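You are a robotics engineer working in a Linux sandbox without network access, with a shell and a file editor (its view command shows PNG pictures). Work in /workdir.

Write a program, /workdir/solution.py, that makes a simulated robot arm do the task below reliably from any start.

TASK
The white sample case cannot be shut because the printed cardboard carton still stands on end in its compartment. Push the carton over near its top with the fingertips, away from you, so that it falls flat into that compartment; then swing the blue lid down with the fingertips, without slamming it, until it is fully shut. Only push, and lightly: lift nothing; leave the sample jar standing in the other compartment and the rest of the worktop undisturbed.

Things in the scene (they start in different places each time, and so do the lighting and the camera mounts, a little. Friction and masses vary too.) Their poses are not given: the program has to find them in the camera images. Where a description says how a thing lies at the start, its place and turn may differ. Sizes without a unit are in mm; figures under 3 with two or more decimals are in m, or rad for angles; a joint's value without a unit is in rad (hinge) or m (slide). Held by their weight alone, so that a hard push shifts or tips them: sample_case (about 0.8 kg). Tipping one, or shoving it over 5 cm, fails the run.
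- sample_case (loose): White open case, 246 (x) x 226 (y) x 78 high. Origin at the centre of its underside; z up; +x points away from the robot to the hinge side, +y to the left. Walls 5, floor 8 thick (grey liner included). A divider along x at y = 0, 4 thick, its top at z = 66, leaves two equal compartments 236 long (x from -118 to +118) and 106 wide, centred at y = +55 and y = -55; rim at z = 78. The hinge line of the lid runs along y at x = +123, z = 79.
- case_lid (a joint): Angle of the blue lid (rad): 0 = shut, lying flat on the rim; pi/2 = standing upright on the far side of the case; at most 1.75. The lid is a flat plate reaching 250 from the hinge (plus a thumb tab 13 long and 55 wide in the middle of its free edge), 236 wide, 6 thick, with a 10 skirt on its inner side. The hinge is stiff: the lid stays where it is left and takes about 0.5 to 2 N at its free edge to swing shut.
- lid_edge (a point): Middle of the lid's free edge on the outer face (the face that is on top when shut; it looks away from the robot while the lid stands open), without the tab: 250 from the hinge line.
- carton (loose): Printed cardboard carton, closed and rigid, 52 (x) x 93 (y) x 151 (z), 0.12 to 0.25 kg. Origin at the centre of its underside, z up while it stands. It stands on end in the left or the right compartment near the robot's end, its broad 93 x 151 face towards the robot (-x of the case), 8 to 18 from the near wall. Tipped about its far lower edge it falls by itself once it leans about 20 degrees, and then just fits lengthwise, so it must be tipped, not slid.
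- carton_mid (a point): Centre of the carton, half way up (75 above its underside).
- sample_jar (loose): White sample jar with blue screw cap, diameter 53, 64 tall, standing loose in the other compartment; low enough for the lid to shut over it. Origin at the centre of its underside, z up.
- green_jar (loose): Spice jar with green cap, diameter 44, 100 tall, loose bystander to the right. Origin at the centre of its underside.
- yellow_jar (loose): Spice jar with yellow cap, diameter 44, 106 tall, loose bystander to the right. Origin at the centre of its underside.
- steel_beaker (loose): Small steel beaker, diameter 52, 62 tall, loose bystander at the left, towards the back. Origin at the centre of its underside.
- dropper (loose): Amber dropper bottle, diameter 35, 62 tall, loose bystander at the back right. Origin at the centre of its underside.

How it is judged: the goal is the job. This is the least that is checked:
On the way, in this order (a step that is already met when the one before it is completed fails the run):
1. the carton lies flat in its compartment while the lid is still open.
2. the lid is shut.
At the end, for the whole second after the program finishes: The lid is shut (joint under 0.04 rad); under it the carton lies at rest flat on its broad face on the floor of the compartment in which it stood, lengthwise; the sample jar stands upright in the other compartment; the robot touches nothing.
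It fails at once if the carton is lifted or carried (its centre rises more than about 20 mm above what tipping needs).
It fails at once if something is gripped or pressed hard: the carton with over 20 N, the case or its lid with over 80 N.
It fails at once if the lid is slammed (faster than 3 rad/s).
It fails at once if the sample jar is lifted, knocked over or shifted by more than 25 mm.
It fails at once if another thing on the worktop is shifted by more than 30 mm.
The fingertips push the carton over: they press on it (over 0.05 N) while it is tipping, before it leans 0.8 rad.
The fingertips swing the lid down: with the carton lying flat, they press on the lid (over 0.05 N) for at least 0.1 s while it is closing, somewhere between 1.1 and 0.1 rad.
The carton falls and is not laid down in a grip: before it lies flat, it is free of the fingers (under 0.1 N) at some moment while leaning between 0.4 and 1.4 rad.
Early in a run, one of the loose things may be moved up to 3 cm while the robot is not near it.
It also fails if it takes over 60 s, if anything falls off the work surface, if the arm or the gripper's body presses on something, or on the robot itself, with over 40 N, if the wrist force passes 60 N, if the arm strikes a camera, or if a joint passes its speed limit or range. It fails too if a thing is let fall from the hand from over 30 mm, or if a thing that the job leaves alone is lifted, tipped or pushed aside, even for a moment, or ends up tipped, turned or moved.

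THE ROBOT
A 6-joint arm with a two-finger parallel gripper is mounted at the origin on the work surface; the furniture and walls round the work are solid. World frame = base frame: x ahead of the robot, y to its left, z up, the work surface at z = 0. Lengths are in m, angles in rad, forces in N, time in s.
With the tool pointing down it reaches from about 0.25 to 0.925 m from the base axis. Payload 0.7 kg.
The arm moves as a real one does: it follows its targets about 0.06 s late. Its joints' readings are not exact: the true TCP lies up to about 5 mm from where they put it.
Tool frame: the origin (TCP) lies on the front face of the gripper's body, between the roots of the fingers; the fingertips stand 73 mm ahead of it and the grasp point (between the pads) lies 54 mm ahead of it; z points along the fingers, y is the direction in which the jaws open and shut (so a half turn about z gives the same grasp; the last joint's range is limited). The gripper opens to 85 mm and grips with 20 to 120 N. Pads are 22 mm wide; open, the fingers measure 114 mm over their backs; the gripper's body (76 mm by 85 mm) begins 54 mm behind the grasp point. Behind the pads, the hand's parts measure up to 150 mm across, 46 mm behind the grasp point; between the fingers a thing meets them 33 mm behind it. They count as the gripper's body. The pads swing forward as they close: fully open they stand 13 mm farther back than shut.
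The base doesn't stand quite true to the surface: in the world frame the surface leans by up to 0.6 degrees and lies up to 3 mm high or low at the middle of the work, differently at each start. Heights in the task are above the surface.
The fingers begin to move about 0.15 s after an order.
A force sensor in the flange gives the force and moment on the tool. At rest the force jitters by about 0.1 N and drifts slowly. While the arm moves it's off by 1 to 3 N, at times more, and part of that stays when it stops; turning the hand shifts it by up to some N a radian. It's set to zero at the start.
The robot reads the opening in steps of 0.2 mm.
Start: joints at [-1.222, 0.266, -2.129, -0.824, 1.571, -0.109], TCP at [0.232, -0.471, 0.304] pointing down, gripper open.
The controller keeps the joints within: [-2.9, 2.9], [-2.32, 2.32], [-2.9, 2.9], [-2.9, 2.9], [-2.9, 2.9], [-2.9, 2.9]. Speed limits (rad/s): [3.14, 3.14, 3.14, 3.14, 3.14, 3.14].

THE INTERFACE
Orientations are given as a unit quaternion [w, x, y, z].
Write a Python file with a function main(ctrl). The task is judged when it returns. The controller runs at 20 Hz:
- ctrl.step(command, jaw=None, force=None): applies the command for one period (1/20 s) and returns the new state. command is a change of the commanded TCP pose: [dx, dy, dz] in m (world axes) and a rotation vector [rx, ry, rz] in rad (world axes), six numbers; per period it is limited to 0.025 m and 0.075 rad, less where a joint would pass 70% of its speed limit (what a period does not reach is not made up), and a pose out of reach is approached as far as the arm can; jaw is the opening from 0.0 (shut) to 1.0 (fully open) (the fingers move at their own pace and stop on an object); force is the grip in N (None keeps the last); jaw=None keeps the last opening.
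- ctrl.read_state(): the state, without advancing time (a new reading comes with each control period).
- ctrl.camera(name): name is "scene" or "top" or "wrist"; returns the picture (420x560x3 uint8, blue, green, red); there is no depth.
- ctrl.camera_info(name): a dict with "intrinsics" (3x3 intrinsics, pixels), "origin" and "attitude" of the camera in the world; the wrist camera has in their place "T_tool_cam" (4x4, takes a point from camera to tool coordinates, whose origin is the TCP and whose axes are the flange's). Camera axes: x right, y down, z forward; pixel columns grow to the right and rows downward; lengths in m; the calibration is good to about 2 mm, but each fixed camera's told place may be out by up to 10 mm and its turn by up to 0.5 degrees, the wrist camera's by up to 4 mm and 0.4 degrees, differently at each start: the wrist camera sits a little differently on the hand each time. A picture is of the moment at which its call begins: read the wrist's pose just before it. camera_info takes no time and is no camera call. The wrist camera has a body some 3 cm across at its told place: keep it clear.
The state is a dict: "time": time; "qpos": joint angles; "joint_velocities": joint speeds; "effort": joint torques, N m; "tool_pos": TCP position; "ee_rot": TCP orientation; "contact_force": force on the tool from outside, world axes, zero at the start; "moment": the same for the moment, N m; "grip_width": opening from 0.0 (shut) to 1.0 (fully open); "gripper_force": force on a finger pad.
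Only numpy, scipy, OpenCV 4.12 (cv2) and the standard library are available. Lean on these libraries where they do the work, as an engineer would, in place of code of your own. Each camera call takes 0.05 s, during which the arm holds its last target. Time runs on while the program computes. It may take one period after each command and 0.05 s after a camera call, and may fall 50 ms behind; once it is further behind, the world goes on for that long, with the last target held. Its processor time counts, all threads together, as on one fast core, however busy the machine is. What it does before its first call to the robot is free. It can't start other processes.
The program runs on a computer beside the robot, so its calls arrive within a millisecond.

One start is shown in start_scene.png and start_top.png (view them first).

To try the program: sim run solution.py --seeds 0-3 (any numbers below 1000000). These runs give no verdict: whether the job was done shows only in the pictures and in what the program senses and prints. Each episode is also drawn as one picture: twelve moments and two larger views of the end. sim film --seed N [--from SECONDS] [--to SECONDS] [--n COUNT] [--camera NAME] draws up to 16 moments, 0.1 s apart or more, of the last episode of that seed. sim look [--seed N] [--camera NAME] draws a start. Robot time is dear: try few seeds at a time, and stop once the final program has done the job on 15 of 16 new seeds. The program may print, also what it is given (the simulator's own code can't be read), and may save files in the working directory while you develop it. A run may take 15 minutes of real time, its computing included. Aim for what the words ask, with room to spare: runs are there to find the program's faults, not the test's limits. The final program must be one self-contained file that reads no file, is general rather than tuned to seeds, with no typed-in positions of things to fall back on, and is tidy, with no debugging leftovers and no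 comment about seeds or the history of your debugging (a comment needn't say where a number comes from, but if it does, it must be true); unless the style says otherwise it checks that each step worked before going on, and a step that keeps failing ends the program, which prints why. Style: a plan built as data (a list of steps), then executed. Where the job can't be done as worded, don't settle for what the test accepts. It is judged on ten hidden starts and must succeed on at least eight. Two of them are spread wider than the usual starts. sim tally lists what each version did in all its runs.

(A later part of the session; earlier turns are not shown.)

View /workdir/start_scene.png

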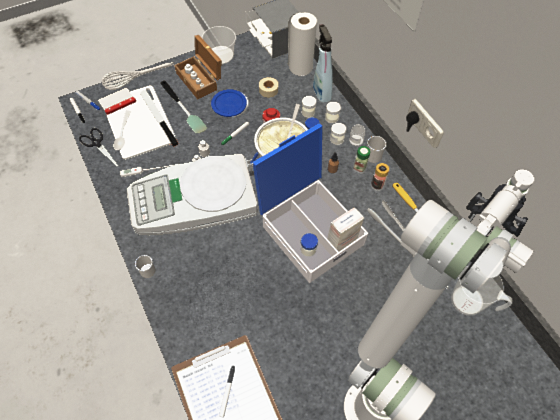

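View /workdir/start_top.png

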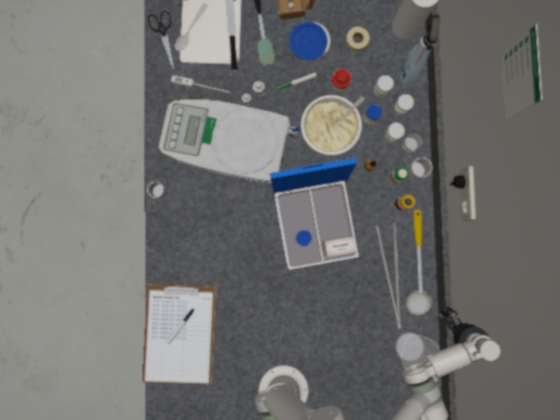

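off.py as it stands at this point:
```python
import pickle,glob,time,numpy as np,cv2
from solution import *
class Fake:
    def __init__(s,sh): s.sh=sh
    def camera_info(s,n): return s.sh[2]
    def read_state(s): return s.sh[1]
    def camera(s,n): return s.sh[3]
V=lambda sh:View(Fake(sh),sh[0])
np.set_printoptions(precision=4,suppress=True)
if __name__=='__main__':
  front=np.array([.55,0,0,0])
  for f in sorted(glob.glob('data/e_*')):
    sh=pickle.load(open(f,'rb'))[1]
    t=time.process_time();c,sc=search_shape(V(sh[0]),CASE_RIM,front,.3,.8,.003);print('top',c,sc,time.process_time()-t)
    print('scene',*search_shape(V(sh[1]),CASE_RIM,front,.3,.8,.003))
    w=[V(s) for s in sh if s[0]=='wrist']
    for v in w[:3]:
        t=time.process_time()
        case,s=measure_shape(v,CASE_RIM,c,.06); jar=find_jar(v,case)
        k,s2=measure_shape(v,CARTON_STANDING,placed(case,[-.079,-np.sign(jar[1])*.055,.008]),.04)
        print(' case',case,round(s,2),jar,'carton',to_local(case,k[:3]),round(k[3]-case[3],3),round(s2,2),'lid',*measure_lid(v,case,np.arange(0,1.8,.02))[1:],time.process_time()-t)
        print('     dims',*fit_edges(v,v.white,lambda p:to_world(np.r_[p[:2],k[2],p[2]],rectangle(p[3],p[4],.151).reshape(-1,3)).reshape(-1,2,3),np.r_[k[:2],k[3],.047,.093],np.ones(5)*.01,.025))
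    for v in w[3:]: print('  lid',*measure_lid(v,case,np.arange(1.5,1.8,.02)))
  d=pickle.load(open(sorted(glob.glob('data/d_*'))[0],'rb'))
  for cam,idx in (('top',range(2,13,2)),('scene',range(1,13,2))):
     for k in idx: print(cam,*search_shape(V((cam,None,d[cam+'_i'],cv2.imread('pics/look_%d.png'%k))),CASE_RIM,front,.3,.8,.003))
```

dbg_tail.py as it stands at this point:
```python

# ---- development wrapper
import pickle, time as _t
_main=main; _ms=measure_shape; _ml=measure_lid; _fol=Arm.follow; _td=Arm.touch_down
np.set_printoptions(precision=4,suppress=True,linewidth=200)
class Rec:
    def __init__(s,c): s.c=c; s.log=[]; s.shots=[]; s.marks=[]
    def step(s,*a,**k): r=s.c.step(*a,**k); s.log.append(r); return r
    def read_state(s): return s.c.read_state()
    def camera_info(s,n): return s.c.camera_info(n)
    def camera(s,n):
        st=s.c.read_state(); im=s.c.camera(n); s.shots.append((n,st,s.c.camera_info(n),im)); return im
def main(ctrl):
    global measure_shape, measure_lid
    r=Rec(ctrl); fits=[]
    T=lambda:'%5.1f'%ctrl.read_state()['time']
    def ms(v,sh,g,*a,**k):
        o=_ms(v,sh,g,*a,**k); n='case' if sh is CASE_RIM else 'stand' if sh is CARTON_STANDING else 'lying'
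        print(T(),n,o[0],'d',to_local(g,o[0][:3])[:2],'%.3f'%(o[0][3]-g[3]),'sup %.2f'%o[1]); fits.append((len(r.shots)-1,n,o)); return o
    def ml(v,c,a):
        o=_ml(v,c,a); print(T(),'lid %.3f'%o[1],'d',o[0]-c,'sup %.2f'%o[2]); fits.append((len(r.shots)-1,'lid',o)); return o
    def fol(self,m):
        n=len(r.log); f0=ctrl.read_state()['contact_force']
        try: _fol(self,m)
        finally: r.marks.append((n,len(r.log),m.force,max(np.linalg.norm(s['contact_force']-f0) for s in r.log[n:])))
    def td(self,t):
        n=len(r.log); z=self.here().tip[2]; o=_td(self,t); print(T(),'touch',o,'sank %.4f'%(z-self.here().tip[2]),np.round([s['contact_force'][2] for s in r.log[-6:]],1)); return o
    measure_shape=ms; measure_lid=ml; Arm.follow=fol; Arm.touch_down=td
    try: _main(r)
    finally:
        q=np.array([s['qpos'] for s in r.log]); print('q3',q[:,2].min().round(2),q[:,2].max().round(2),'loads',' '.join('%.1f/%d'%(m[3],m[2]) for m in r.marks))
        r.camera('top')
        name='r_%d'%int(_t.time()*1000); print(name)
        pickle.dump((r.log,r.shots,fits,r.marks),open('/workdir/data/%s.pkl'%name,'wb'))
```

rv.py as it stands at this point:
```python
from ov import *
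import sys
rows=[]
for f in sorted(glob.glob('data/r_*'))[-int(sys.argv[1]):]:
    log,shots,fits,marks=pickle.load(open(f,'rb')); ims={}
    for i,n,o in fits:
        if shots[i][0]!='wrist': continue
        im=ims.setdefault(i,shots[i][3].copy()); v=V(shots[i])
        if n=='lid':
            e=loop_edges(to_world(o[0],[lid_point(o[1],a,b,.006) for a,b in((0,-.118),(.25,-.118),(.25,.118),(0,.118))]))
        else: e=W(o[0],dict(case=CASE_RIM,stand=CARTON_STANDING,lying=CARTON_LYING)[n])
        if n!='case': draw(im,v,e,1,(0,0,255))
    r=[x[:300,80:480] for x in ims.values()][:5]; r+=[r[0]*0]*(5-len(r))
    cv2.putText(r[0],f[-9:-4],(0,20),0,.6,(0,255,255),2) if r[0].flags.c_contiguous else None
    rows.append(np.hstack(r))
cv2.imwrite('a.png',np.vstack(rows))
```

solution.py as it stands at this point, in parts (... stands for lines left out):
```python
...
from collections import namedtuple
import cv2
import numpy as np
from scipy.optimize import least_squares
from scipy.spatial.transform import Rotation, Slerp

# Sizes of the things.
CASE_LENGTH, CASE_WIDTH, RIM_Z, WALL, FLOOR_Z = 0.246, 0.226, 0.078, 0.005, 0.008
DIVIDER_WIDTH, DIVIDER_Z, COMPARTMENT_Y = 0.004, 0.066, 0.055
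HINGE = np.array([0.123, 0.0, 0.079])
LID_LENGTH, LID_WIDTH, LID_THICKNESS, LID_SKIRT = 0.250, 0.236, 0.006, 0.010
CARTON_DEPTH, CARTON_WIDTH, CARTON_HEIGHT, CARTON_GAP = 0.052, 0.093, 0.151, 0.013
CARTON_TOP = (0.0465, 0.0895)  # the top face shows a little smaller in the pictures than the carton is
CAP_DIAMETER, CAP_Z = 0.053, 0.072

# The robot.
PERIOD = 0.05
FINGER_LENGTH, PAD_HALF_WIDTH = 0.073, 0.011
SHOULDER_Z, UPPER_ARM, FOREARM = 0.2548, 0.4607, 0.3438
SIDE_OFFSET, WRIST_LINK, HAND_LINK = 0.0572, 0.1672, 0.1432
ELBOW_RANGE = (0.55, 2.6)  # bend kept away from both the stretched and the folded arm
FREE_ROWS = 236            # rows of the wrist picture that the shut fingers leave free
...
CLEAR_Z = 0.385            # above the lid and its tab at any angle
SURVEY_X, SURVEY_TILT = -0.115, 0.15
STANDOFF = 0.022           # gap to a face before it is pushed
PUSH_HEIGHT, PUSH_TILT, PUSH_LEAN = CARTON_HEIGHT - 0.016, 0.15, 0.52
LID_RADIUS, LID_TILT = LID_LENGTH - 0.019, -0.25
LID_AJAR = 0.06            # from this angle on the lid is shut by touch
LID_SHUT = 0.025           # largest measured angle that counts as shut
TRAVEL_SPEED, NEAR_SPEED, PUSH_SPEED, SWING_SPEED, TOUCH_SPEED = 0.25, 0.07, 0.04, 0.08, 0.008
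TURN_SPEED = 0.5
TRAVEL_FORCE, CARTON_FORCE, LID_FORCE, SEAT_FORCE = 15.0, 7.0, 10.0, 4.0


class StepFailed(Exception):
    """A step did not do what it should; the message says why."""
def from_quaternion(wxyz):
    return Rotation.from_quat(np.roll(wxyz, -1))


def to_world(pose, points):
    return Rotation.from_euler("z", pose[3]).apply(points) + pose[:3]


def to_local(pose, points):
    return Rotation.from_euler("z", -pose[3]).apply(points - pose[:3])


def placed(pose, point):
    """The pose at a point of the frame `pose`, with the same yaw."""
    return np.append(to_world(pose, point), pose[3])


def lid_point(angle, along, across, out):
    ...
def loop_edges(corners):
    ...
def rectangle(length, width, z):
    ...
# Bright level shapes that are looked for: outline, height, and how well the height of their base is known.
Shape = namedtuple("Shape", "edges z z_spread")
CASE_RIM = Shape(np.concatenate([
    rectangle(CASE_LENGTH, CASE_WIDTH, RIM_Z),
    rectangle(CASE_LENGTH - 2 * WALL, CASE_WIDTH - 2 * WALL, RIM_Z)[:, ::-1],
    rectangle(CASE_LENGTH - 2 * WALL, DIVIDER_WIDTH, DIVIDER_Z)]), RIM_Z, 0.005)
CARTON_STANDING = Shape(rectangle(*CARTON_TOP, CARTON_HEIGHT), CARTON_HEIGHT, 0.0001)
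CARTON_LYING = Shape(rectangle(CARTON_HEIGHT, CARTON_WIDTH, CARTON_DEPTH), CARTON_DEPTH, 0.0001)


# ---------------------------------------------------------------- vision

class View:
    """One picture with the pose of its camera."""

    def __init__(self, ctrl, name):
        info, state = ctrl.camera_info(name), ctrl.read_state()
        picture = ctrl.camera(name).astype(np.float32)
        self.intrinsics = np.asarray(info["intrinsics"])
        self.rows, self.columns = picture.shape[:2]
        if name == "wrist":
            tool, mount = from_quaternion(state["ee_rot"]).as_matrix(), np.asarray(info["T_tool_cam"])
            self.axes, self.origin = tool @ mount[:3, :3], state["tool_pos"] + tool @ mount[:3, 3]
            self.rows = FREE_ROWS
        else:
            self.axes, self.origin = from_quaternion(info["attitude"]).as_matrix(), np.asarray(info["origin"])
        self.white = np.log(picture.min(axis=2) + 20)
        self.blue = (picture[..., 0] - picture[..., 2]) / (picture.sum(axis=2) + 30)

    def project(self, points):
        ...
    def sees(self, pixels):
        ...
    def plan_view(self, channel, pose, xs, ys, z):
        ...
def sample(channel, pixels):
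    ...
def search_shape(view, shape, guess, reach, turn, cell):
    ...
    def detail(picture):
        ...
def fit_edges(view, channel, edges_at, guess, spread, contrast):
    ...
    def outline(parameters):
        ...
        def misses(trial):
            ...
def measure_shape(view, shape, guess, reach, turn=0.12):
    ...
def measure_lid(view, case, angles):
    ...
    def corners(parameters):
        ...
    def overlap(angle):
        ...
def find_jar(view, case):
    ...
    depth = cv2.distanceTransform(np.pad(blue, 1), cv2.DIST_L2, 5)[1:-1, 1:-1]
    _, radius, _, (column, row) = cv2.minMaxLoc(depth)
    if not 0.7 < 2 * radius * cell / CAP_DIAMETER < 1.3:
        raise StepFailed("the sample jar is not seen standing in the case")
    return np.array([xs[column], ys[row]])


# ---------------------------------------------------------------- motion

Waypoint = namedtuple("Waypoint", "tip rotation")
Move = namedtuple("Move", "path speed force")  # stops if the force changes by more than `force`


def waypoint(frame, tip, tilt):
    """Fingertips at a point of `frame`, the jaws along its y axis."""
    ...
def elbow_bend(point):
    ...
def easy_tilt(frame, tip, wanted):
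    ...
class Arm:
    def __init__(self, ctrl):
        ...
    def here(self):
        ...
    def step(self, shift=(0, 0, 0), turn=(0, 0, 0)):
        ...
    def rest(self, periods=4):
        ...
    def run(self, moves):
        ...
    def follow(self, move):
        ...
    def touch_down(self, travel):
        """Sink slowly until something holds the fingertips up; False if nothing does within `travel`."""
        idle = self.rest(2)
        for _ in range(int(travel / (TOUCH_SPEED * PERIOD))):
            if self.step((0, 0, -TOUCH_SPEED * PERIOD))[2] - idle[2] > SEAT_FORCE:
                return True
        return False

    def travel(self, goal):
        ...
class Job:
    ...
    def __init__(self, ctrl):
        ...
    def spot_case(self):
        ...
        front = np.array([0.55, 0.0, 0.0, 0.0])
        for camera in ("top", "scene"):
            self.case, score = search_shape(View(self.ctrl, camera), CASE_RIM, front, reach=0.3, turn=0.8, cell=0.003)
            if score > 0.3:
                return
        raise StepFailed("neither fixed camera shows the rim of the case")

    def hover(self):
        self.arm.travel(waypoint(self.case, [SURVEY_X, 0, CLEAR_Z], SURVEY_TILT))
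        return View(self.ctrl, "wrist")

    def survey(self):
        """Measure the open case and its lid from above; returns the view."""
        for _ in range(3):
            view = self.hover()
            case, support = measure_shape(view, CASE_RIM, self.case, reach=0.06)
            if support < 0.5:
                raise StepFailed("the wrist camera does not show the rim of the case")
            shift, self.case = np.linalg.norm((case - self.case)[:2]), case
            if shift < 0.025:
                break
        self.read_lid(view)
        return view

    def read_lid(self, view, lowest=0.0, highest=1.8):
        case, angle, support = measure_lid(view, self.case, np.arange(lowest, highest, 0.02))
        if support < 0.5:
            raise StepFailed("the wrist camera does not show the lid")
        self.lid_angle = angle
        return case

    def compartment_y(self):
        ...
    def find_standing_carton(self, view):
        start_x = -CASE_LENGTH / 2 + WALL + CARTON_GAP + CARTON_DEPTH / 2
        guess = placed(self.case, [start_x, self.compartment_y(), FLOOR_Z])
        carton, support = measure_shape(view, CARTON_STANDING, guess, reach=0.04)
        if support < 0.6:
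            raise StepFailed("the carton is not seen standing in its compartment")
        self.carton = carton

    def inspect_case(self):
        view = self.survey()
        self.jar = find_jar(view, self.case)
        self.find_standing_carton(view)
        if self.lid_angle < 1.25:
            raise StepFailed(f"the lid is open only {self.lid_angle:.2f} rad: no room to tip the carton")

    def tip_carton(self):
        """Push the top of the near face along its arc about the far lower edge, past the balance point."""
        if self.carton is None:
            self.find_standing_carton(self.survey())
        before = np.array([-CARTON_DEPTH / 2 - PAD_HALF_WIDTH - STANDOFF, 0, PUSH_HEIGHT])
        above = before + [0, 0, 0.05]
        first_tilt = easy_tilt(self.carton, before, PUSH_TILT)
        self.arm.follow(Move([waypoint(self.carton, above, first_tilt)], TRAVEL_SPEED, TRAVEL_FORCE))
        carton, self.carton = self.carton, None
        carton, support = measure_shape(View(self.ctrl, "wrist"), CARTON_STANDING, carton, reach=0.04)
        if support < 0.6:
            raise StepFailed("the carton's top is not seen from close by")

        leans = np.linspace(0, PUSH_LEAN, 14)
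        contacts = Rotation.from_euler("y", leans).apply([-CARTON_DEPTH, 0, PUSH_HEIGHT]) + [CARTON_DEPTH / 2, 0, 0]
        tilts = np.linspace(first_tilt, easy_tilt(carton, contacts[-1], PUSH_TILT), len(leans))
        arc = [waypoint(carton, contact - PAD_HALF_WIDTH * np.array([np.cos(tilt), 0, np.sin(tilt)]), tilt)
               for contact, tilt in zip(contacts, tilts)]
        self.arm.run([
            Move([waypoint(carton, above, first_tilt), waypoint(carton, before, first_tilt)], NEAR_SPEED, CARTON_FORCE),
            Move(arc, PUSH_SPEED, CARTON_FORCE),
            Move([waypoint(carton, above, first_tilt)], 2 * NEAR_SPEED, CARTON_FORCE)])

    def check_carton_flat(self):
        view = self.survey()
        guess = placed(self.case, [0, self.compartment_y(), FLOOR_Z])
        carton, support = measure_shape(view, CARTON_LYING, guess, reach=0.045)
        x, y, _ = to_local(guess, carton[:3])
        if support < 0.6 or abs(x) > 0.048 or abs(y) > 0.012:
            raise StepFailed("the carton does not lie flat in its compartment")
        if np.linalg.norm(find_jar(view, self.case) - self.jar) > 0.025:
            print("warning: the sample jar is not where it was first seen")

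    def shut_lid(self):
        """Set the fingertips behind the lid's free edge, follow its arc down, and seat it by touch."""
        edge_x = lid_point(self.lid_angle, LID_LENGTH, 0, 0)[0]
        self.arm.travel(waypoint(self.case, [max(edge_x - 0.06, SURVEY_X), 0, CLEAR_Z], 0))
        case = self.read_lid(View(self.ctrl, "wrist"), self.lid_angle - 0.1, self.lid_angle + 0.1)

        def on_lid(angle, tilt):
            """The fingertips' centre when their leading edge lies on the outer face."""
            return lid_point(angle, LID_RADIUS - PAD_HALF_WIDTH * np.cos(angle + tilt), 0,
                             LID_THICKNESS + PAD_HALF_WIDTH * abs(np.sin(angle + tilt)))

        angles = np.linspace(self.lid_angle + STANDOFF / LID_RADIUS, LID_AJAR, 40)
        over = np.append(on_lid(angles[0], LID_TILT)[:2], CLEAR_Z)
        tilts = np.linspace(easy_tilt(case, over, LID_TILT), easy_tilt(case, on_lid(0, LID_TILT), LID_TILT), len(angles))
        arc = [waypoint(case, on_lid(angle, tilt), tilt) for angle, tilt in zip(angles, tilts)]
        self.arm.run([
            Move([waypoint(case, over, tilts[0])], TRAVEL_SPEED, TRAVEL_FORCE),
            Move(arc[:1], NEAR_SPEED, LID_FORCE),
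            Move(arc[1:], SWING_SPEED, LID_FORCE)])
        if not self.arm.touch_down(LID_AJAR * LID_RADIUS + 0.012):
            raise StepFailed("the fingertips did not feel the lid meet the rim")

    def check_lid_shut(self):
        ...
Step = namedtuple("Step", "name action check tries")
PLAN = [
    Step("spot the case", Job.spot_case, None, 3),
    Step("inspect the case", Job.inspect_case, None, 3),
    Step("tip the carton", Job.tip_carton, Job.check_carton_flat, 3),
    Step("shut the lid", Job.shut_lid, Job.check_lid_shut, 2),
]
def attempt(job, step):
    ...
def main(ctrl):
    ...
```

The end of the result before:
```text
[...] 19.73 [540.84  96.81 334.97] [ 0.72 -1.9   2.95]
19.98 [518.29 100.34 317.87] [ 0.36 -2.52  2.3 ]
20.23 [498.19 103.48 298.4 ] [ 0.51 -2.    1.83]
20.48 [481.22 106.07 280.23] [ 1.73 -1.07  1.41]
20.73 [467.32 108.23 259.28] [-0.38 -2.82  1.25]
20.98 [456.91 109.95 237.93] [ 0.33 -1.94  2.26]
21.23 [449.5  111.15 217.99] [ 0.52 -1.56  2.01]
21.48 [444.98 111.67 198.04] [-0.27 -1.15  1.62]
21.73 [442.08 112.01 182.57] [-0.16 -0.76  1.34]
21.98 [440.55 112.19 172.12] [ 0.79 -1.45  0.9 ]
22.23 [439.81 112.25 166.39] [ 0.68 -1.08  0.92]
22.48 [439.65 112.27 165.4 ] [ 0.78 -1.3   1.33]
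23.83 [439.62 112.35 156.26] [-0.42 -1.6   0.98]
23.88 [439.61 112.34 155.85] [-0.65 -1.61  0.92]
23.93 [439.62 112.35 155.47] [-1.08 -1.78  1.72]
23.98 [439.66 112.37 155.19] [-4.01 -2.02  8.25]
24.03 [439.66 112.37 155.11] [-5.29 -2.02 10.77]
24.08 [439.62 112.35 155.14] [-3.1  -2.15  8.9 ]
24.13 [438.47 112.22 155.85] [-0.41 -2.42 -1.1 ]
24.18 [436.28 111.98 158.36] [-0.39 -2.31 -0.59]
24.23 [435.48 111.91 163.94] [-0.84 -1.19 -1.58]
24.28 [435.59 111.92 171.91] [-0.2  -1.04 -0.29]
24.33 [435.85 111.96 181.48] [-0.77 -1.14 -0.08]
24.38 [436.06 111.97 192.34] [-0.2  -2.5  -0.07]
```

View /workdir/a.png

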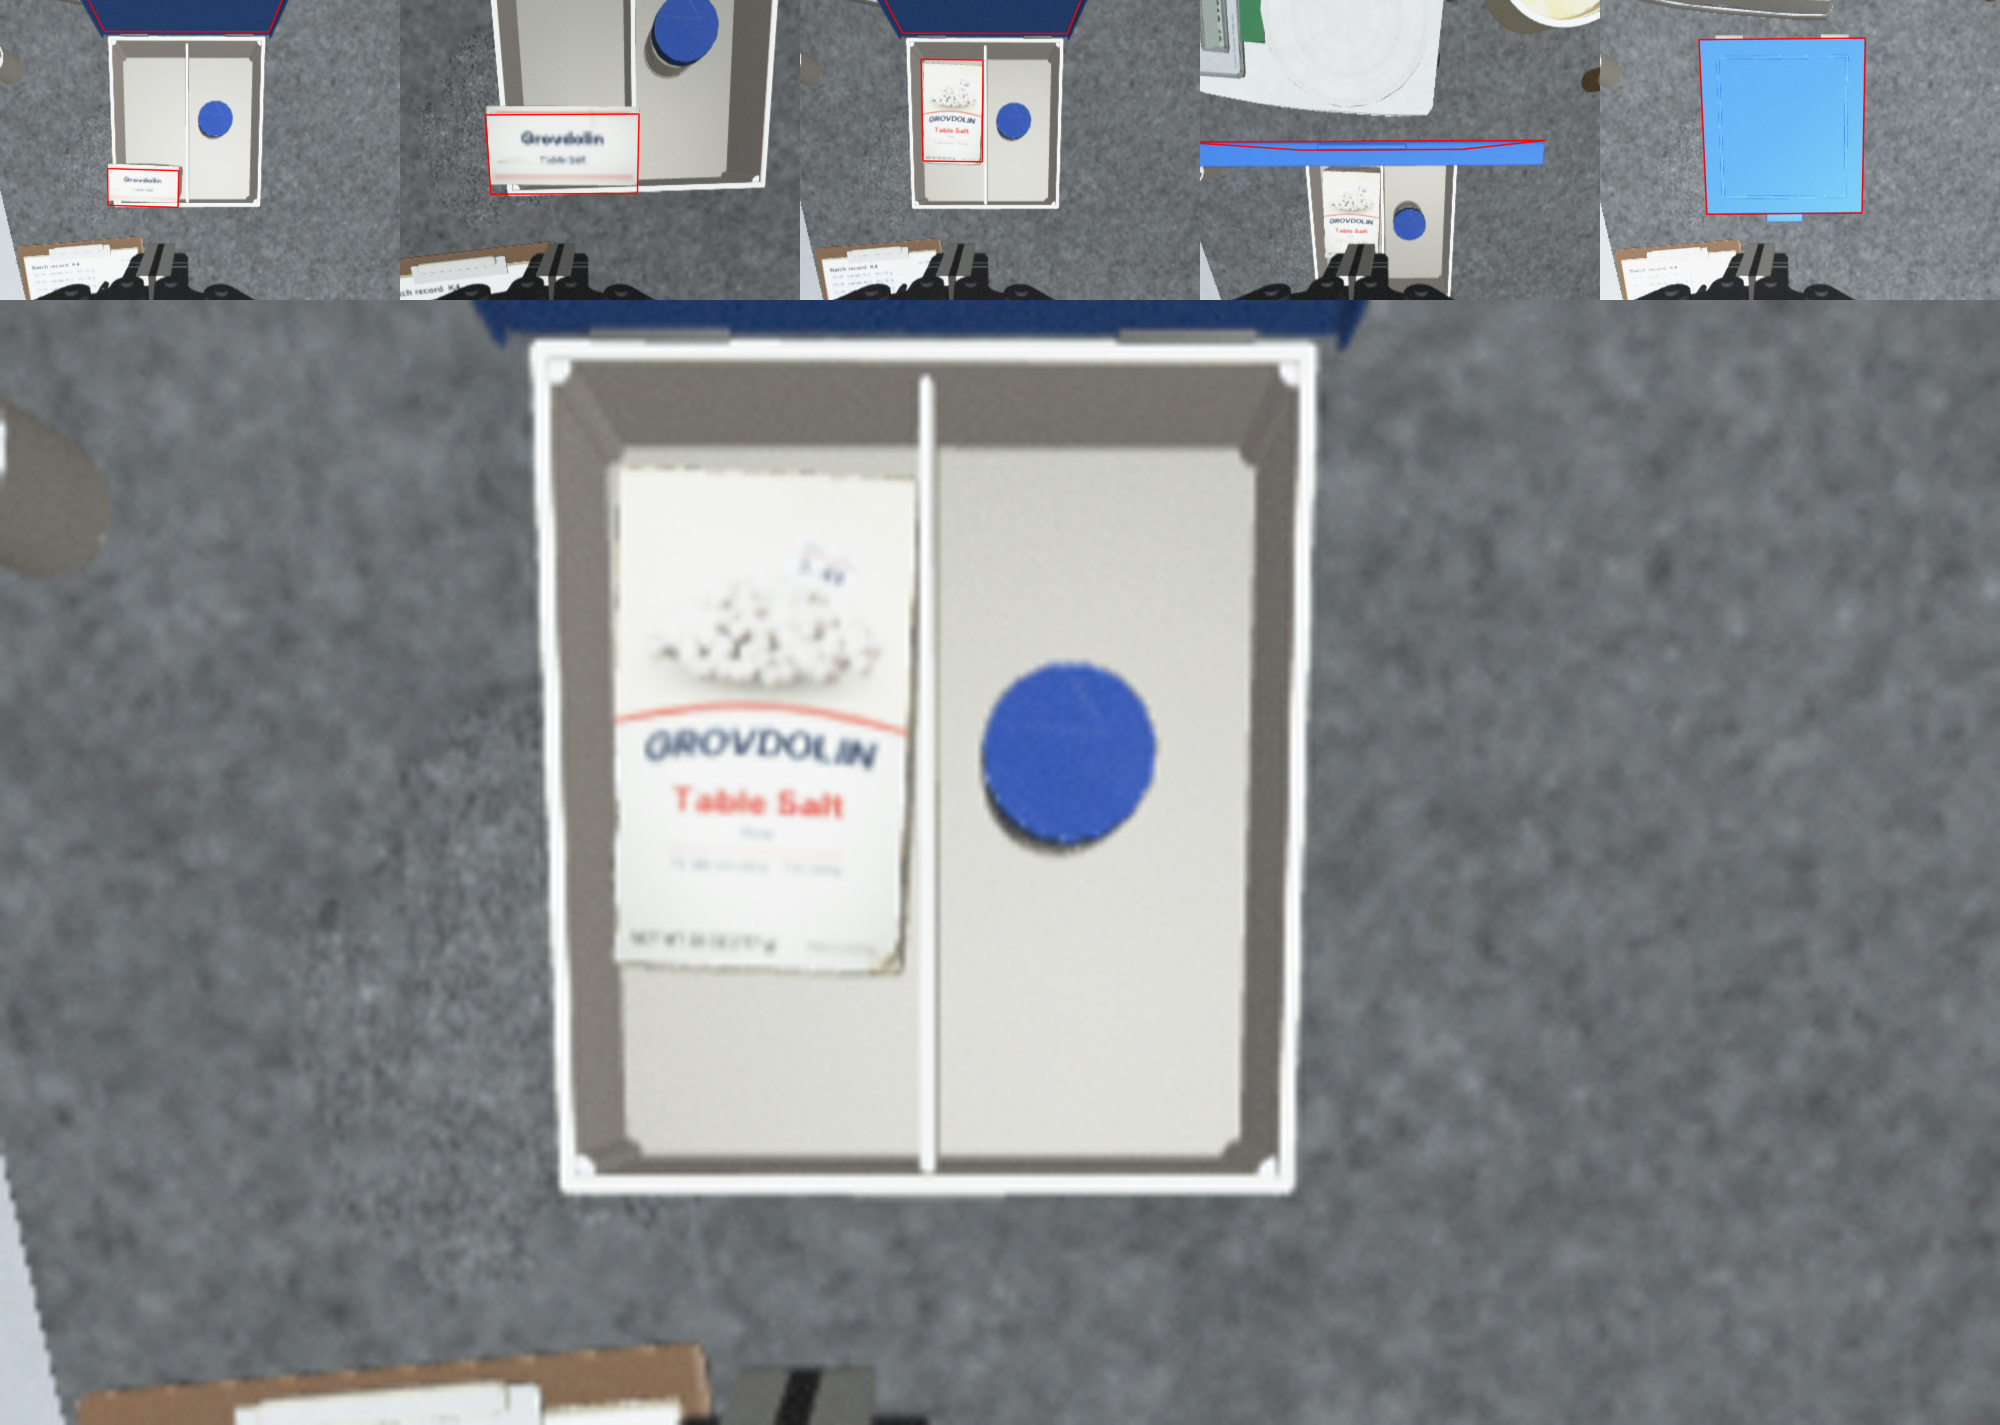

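```bash
cd /workdir; python3 - <<'E'
s=open('solution.py').read()
def rep(a,b):
    global s
    assert a in s,a
    s=s.replace(a,b)
rep("        self.white = np.log(picture.min(axis=2) + 20)\n","        self.white = np.log(picture[..., 2] + 20)  # in the red channel the carton's red lines do not show\n        self.green = picture[..., 1].copy()\n")
rep("CARTON_LYING = Shape(rectangle(CARTON_HEIGHT, CARTON_WIDTH, CARTON_DEPTH), CARTON_DEPTH, 0.0001)\n","")
rep("CARTON_DEPTH, CARTON_WIDTH, CARTON_HEIGHT, CARTON_GAP = 0.052, 0.093, 0.151, 0.013","CARTON_DEPTH, CARTON_HEIGHT, CARTON_GAP = 0.052, 0.151, 0.013")
s=s.replace("> 0.17","> BLUE")
rep("# The robot.","BLUE = 0.15  # least blueness of the lid and of the jar's cap\n\n# The robot.")
rep("CAP_Z = 0.053, 0.072\n\nBLUE","CAP_Z = 0.053, 0.072\nBLUE")
rep('''# ---------------------------------------------------------------- motion
''','''def print_height(sightings, y):
    """Height of the level printed surface in the compartment at `y`, and how well the views agree on it.

    `sightings` holds two (view, pose of the case in that view) pairs taken side by side.
    """
    xs, ys = np.arange(-0.05, 0.08, 0.0015), y + np.arange(-0.032, 0.033, 0.0015)

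    def agreement(z):
        plans = [view.plan_view(view.green, case, xs, ys, z) for view, case in sightings]
        prints = [cv2.GaussianBlur(plan, (0, 0), 0.8) - cv2.GaussianBlur(plan, (0, 0), 4) for plan in plans]
        return cv2.matchTemplate(*prints, cv2.TM_CCOEFF_NORMED).item()

    height = max(np.arange(0, 0.17, 0.002), key=agreement)
    return height, agreement(height)


# ---------------------------------------------------------------- motion
''')
rep('''        """Sink slowly until something holds the fingertips up; False if nothing does within `travel`."""
        idle = self.rest(2)
        for _ in range(int(travel / (TOUCH_SPEED * PERIOD))):
            if self.step((0, 0, -TOUCH_SPEED * PERIOD))[2] - idle[2] > SEAT_FORCE:
                return True
        return False
''','''        """Sink slowly until something holds the fingertips up, then lift off; False if nothing does in `travel`."""
        idle = self.rest(2)
        touched = any(self.step((0, 0, -TOUCH_SPEED * PERIOD))[2] - idle[2] > SEAT_FORCE
                      for _ in range(int(travel / (TOUCH_SPEED * PERIOD))))
        for _ in range(6):
            self.step((0, 0, 0.0015))
        self.rest()
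        return touched
''')
rep("0.04, 0.08, 0.008","0.04, 0.07, 0.006")
rep('''    def hover(self):
        self.arm.travel(waypoint(self.case, [SURVEY_X, 0, CLEAR_Z], SURVEY_TILT))''','''    def hover(self, y=0.0):
        self.arm.travel(waypoint(self.case, [SURVEY_X, y, CLEAR_Z], SURVEY_TILT))''')
rep("def survey(self):","def survey(self, y=0.0):"); rep("view = self.hover()","view = self.hover(y)")
a=s.index("        view = self.survey()\n        guess = placed(self.case, [0,"); b=s.index("    def shut_lid")
s=s[:a]+'''        y = self.compartment_y()
        sightings = [(self.survey(side), self.case) for side in (y, -y)]
        height, agreement = print_height(sightings, y)
        if agreement < 0.6 or abs(height - FLOOR_Z - CARTON_DEPTH) > 0.009:
            raise StepFailed(f"the carton is not seen lying flat (best match {agreement:.2f} at {height * 1000:.0f} mm)")
        if find_jar(*sightings[-1])[1] * y > 0:
            raise StepFailed("the sample jar has left its compartment")

'''+s[b:]
s=s.replace("if support < 0.6:","if support < 0.5:")
a=s.index("def to_local"); b=s.index("def placed"); tl=s[a:b]; s=s[:a]+s[b:]
open('solution.py','w').write(s)
d=open('dbg_tail.py').read()
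d=d.replace("import pickle",tl+"import pickle").replace("global measure_shape,","global print_height, measure_shape,").replace("_main=main;","_ph=print_height; _main=main;")
d=d.replace("    measure_shape=ms;","    def ph(*a):\n        o=_ph(*a); print(T(),'flat %.3f %.2f'%o,'jar',find_jar(*a[0][-1]),'was',J[0]); return o\n    J=[]; _ic=Job.inspect_case\n    def ic(j): _ic(j); J.append(j.jar)\n    PLAN[1]=PLAN[1]._replace(action=ic)\n    print_height=ph; measure_shape=ms;")
open('dbg_tail.py','w').write(d)
o=open('off.py').read().replace("class Fake",tl+"class Fake"); open('off.py','w').write(o)
E
sed -i 's/,lying=CARTON_LYING//; s/\[:5\]; r+=\[r\[0\]\*0\]\*(5-len(r))/; r=[r[0],r[1],r[-4],r[-2],r[-1]]/' rv.py
python3 off.py | grep -v -e dims -e '^  lid' | cut -c1-130
python3 - <<'E'
import sys; sys.path.insert(0,'/workdir')
from off import *
log,shots,fits,marks=pickle.load(open(sorted(glob.glob('/workdir/data/r_*'))[-1],'rb'))
case=fits[0][2][0]
for i in (1,2):
    k,s=measure_shape(V(shots[i]),CARTON_STANDING,placed(case,[-.079,.055,.008]),.04); print(to_local(case,k[:3]),k[3]-case[3],s)
# negative test of the flatness check: carton standing
for f in sorted(glob.glob('/workdir/data/e_*')):
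    sh=pickle.load(open(f,'rb'))[1]; c,_=search_shape(V(sh[0]),CASE_RIM,np.array([.55,0,0,0]),.3,.8,.003)
    w=[V(s) for s in sh if s[0]=='wrist'][:2]; S=[(v,measure_shape(v,CASE_RIM,c,.06)[0]) for v in w]
    print(print_height(S,-np.sign(find_jar(*S[0])[1])*.055))
E
cat solution.py dbg_tail.py > dbg.py; sim run dbg.py --seeds 1,2,4,6 && python3 rv.py 4
```

View /workdir/a.png

```text
top [ 0.517   0.105   0.     -0.1538] 0.4911765158176422 0.288231585
scene [ 0.517   0.105   0.     -0.1538] 0.4846467077732086
 case [ 0.517   0.1003 -0.0035 -0.1564] 0.94 [ 0.008 -0.042] carton [-0.0844  0.0529  0.008 ] -0.034 0.96 lid 1.6933769879521334 1
 case [ 0.5169  0.1002 -0.0049 -0.1563] 0.94 [ 0.01  -0.044] carton [-0.0838  0.053   0.008 ] -0.034 1.0 lid 1.6865962050109364 1.
 case [ 0.5164  0.0999 -0.0045 -0.1547] 0.94 [ 0.008 -0.042] carton [-0.0842  0.0531  0.008 ] -0.041 0.96 lid 1.0 0.0 0.0764984220
top [ 0.559  -0.108   0.     -0.2769] 0.5602511763572693 0.2784166340000003
scene [ 0.544  -0.093   0.     -0.2769] 0.5120674967765808
 case [ 0.5451 -0.1154 -0.007  -0.2894] 0.97 [-0.052  0.064] carton [-0.0808 -0.0551  0.008 ] -0.036 1.0 lid 1.6194085654310408 1.
 case [ 0.5451 -0.1156 -0.0068 -0.2892] 0.97 [-0.05   0.064] carton [-0.0803 -0.055   0.008 ] -0.036 1.0 lid 1.6157976794026856 1.
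 case [ 0.5449 -0.1155 -0.0069 -0.2883] 0.94 [-0.052  0.064] carton [-0.0809 -0.0549  0.008 ] -0.035 0.99 lid 1.74 0.0 0.077370200
top [0.505  0.075  0.     0.3077] 0.5811511874198914 0.3305288860000002
scene [0.517  0.069  0.     0.3077] 0.4219709634780884
 case [ 0.5069  0.061  -0.0045  0.2992] 0.96 [-0.052  0.068] carton [-0.0758 -0.0588  0.008 ] -0.005 1.0 lid 1.6570467061303116 1.
 case [ 0.5072  0.0607 -0.0036  0.2996] 0.96 [-0.052  0.068] carton [-0.0756 -0.0585  0.008 ] -0.003 1.0 lid 1.6501584418532698 1.
 case [ 0.5075  0.061  -0.0038  0.3007] 0.94 [-0.052  0.068] carton [-0.0762 -0.0586  0.008 ] -0.007 1.0 lid 1.6600000000000001 0.
top [0.544  0.087  0.     0.3385] 0.5317064523696899
top [ 0.577  -0.096   0.     -0.2462] 0.5665135383605957
top [ 0.553  -0.132   0.      0.0615] 0.5033979415893555
top [0.502  0.123  0.     0.3077] 0.5087246298789978
top [ 0.526   0.12    0.     -0.1231] 0.47620612382888794
top [ 0.526   0.054   0.     -0.0923] 0.5927866697311401
scene [0.472  0.042  0.     0.2462] 0.44556576013565063
scene [ 0.529  -0.099   0.     -0.3077] 0.43560633063316345
scene [ 0.493  -0.15    0.     -0.0308] 0.37206679582595825
scene [0.49   0.09   0.     0.2462] 0.47265923023223877
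scene [ 0.466   0.09    0.     -0.1846] 0.43951737880706787
scene [ 0.463   0.018   0.     -0.0923] 0.45780643820762634
[-0.084   0.0531  0.008 ] -0.04225749832695952 0.9038461538461539
[-0.085   0.0534  0.0079] -0.03223388760363924 0.9646017699115044
(np.float64(0.114), 0.8180946111679077)
(np.float64(0.136), 0.5316634774208069)
(np.float64(0.146), 0.42390191555023193)
seed 1: ran (31.29 s, 0.39 s of it while the program computed)
  peaks (forces smoothed over 0.04 s; joint_speed as a share of its limit): {'wrist_N': 8.77, 'joint_speed': 0.36}
  printed:
      4.7 case [ 0.5075  0.0606 -0.004   0.2996] d [-0.002  -0.0144] -0.008 sup 0.95
      4.7 lid 1.663 d [ 0.0007  0.0003 -0.      0.    ] sup 1.00
      4.7 stand [ 0.4523 -0.0178  0.004   0.2932] d [ 0.0031 -0.0037] -0.006 sup 1.00
      6.1 stand [ 0.4525 -0.0173  0.004   0.2916] d [0.0004 0.0004] -0.002 sup 0.99
     13.5 case [ 0.5073  0.0608 -0.0033  0.2995] d [-0.0001  0.0002] -0.000 sup 1.00
     13.6 lid 1.665 d [ 0.0005  0.0003 -0.     -0.0002] sup 1.00
     14.5 case [ 0.5075  0.0604 -0.0038  0.3018] d [ 0.0001 -0.0005] 0.002 sup 1.00
     14.6 lid 1.668 d [ 0.0005 -0.0001 -0.     -0.0006] sup 1.00
     14.6 flat 0.060 1.00 jar [-0.052  0.068] was [-0.052  0.068]
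     16.0 lid 1.650 d [-0.0001  0.     -0.0001 -0.0006] sup 1.00
     27.0 touch True sank 0.0032 [-0.8 -1.  -0.6 -0.8 -1.1 -1.1]
     29.9 lid 0.002 d [ 0.0001  0.0004 -0.0003 -0.0008] sup 0.92
    done: the carton lies flat and the lid is shut
    q3 -2.59 -1.09 loads 2.1/15 5.0/15 2.6/15 1.6/7 1.4/7 2.2/7 2.3/15 1.5/15 2.4/15 2.0/15 2.4/15 1.6/10 4.4/10 2.0/15 2.1/15
    r_1799220214065
seed 2: ran (29.92 s, 0.38 s of it while the program computed)
  peaks (forces smoothed over 0.04 s; joint_speed as a share of its limit): {'wrist_N': 9.39, 'joint_speed': 0.41}
  printed:
      3.5 case [ 0.5449 -0.1162 -0.0064 -0.2877] d [-0.0113 -0.0117] -0.011 sup 0.95
      3.6 lid 1.620 d [ 0.0009 -0.0004 -0.     -0.0009] sup 1.00
      3.6 stand [ 0.4519 -0.1458  0.0016 -0.324 ] d [-0.0018  0.0002] -0.036 sup 0.98
      4.9 stand [ 0.4515 -0.1456  0.0015 -0.3229] d [-0.0005  0.0001] 0.001 sup 0.91
     12.2 case [ 0.5452 -0.1162 -0.0065 -0.2873] d [0.0003 0.0001] 0.000 sup 1.00
     12.3 lid 1.639 d [ 0.0005 -0.0001 -0.     -0.0006] sup 1.00
     13.2 case [ 0.5447 -0.1163 -0.0062 -0.2869] d [-0.0005 -0.0003] 0.000 sup 1.00
     13.3 lid 1.625 d [ 0.0007 -0.0004 -0.     -0.0003] sup 1.00
     13.4 flat 0.060 0.99 jar [-0.05   0.064] was [-0.05   0.064]
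     14.7 lid 1.611 d [ 0.0001  0.0007 -0.0003  0.0012] sup 1.00
     25.7 touch True sank 0.0038 [-0.5  0.   0.4  0.2 -0.2 -0.3]
     28.6 lid -0.000 d [-0.0023  0.0007 -0.0002 -0.0001] sup 0.92
    done: the carton lies flat and the lid is shut
    q3 -2.6 -0.93 loads 2.1/15 2.4/15 2.4/15 1.4/7 1.2/7 2.2/7 2.4/15 1.6/15 2.7/15 1.8/15 2.5/15 1.5/10 3.8/10 1.8/15 1.4/15
    r_1799220213173
seed 4: ran (30.15 s, 0.4 s of it while the program computed)
  peaks (forces smoothed over 0.04 s; joint_speed as a share of its limit): {'wrist_N': 7.54, 'joint_speed': 0.36}
  printed:
      4.5 case [ 0.5152  0.0966 -0.0047  0.2905] d [ 0.0017 -0.0093] 0.014 sup 0.95
      4.5 lid 1.567 d [ 0.0008  0.0004 -0.      0.0003] sup 1.00
      4.6 stand [0.4234 0.1267 0.0033 0.2564] d [-0.0003  0.0002] -0.034 sup 0.98
      6.0 stand [0.4233 0.1268 0.0033 0.2695] d [-0.0001  0.0001] 0.013 sup 0.99
     13.4 case [ 0.5154  0.0964 -0.0042  0.2912] d [ 0.0002 -0.0002] 0.001 sup 1.00
     13.5 lid 1.554 d [ 0.0012 -0.      0.     -0.0006] sup 1.00
     14.5 case [ 0.515   0.0968 -0.0044  0.2879] d [-0.0002  0.0005] -0.003 sup 1.00
     14.5 lid 1.561 d [ 0.0008  0.0009 -0.      0.0008] sup 1.00
     14.6 flat 0.060 0.99 jar [-0.01  -0.048] was [-0.012 -0.048]
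     15.8 lid 1.551 d [-0.0008 -0.0004 -0.0006  0.0023] sup 0.99
     25.9 touch True sank -0.0004 [-0.3 -0.5 -0.   0.1  0.2  0.3]
     28.8 lid 0.004 d [-0.0005 -0.0014 -0.0002 -0.006 ] sup 0.92
    done: the carton lies flat and the lid is shut
    q3 -2.59 -1.14 loads 2.0/15 4.2/15 2.9/15 1.1/7 1.9/7 1.9/7 2.7/15 1.2/15 2.3/15 2.2/15 2.6/15 1.4/10 3.8/10 2.2/15 1.4/15
    r_1799220212807
seed 6: ran (31.2 s, 0.35 s of it while the program computed)
  peaks (forces smoothed over 0.04 s; joint_speed as a share of its limit): {'wrist_N': 10.54, 'joint_speed': 0.36}
  printed:
      3.9 case [ 0.4974  0.0287  0.0013 -0.0903] d [-0.0015 -0.0014] 0.002 sup 0.95
      3.9 lid 1.720 d [ 0.0005  0.0001 -0.      0.0004] sup 1.00
      3.9 stand [ 0.4286  0.0897  0.0093 -0.1083] d [ 0.005  -0.0005] -0.018 sup 1.00
      5.2 stand [ 0.4293  0.0898  0.0093 -0.1051] d [0.0007 0.0001] 0.003 sup 0.97
     12.8 case [ 0.4976  0.0284  0.0015 -0.0895] d [ 0.0002 -0.0002] 0.001 sup 1.00
     12.8 lid 1.714 d [ 0.0006 -0.0002 -0.     -0.    ] sup 1.00
     13.7 case [ 0.4972  0.0289  0.0018 -0.0913] d [-0.0004  0.0004] -0.002 sup 1.00
     13.8 lid 1.718 d [ 0.0007  0.0004 -0.      0.0006] sup 1.00
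     13.8 flat 0.060 1.00 jar [ 0.014 -0.052] was [ 0.014 -0.052]
     15.2 lid 1.694 d [-0.0003  0.0004 -0.0006  0.0018] sup 1.00
     26.9 touch True sank 0.0059 [0.8 0.5 0.8 1.3 0.6 0.3]
     29.9 lid 0.005 d [-0.0008  0.0001 -0.0002  0.0015] sup 0.98
    done: the carton lies flat and the lid is shut
    q3 -2.58 -1.09 loads 2.8/15 3.7/15 2.6/15 1.5/7 1.4/7 1.6/7 2.7/15 0.9/15 2.1/15 2.5/15 2.1/15 1.8/10 3.5/10 2.5/15 1.5/15
    r_1799220213159
seed 1 drawn, picture: /workdir/pics/film_9_1.png
seed 2 drawn, picture: /workdir/pics/film_9_2.png
seed 4 drawn, picture: /workdir/pics/film_9_4.png
seed 6 drawn, picture: /workdir/pics/film_9_6.png
4 run
```

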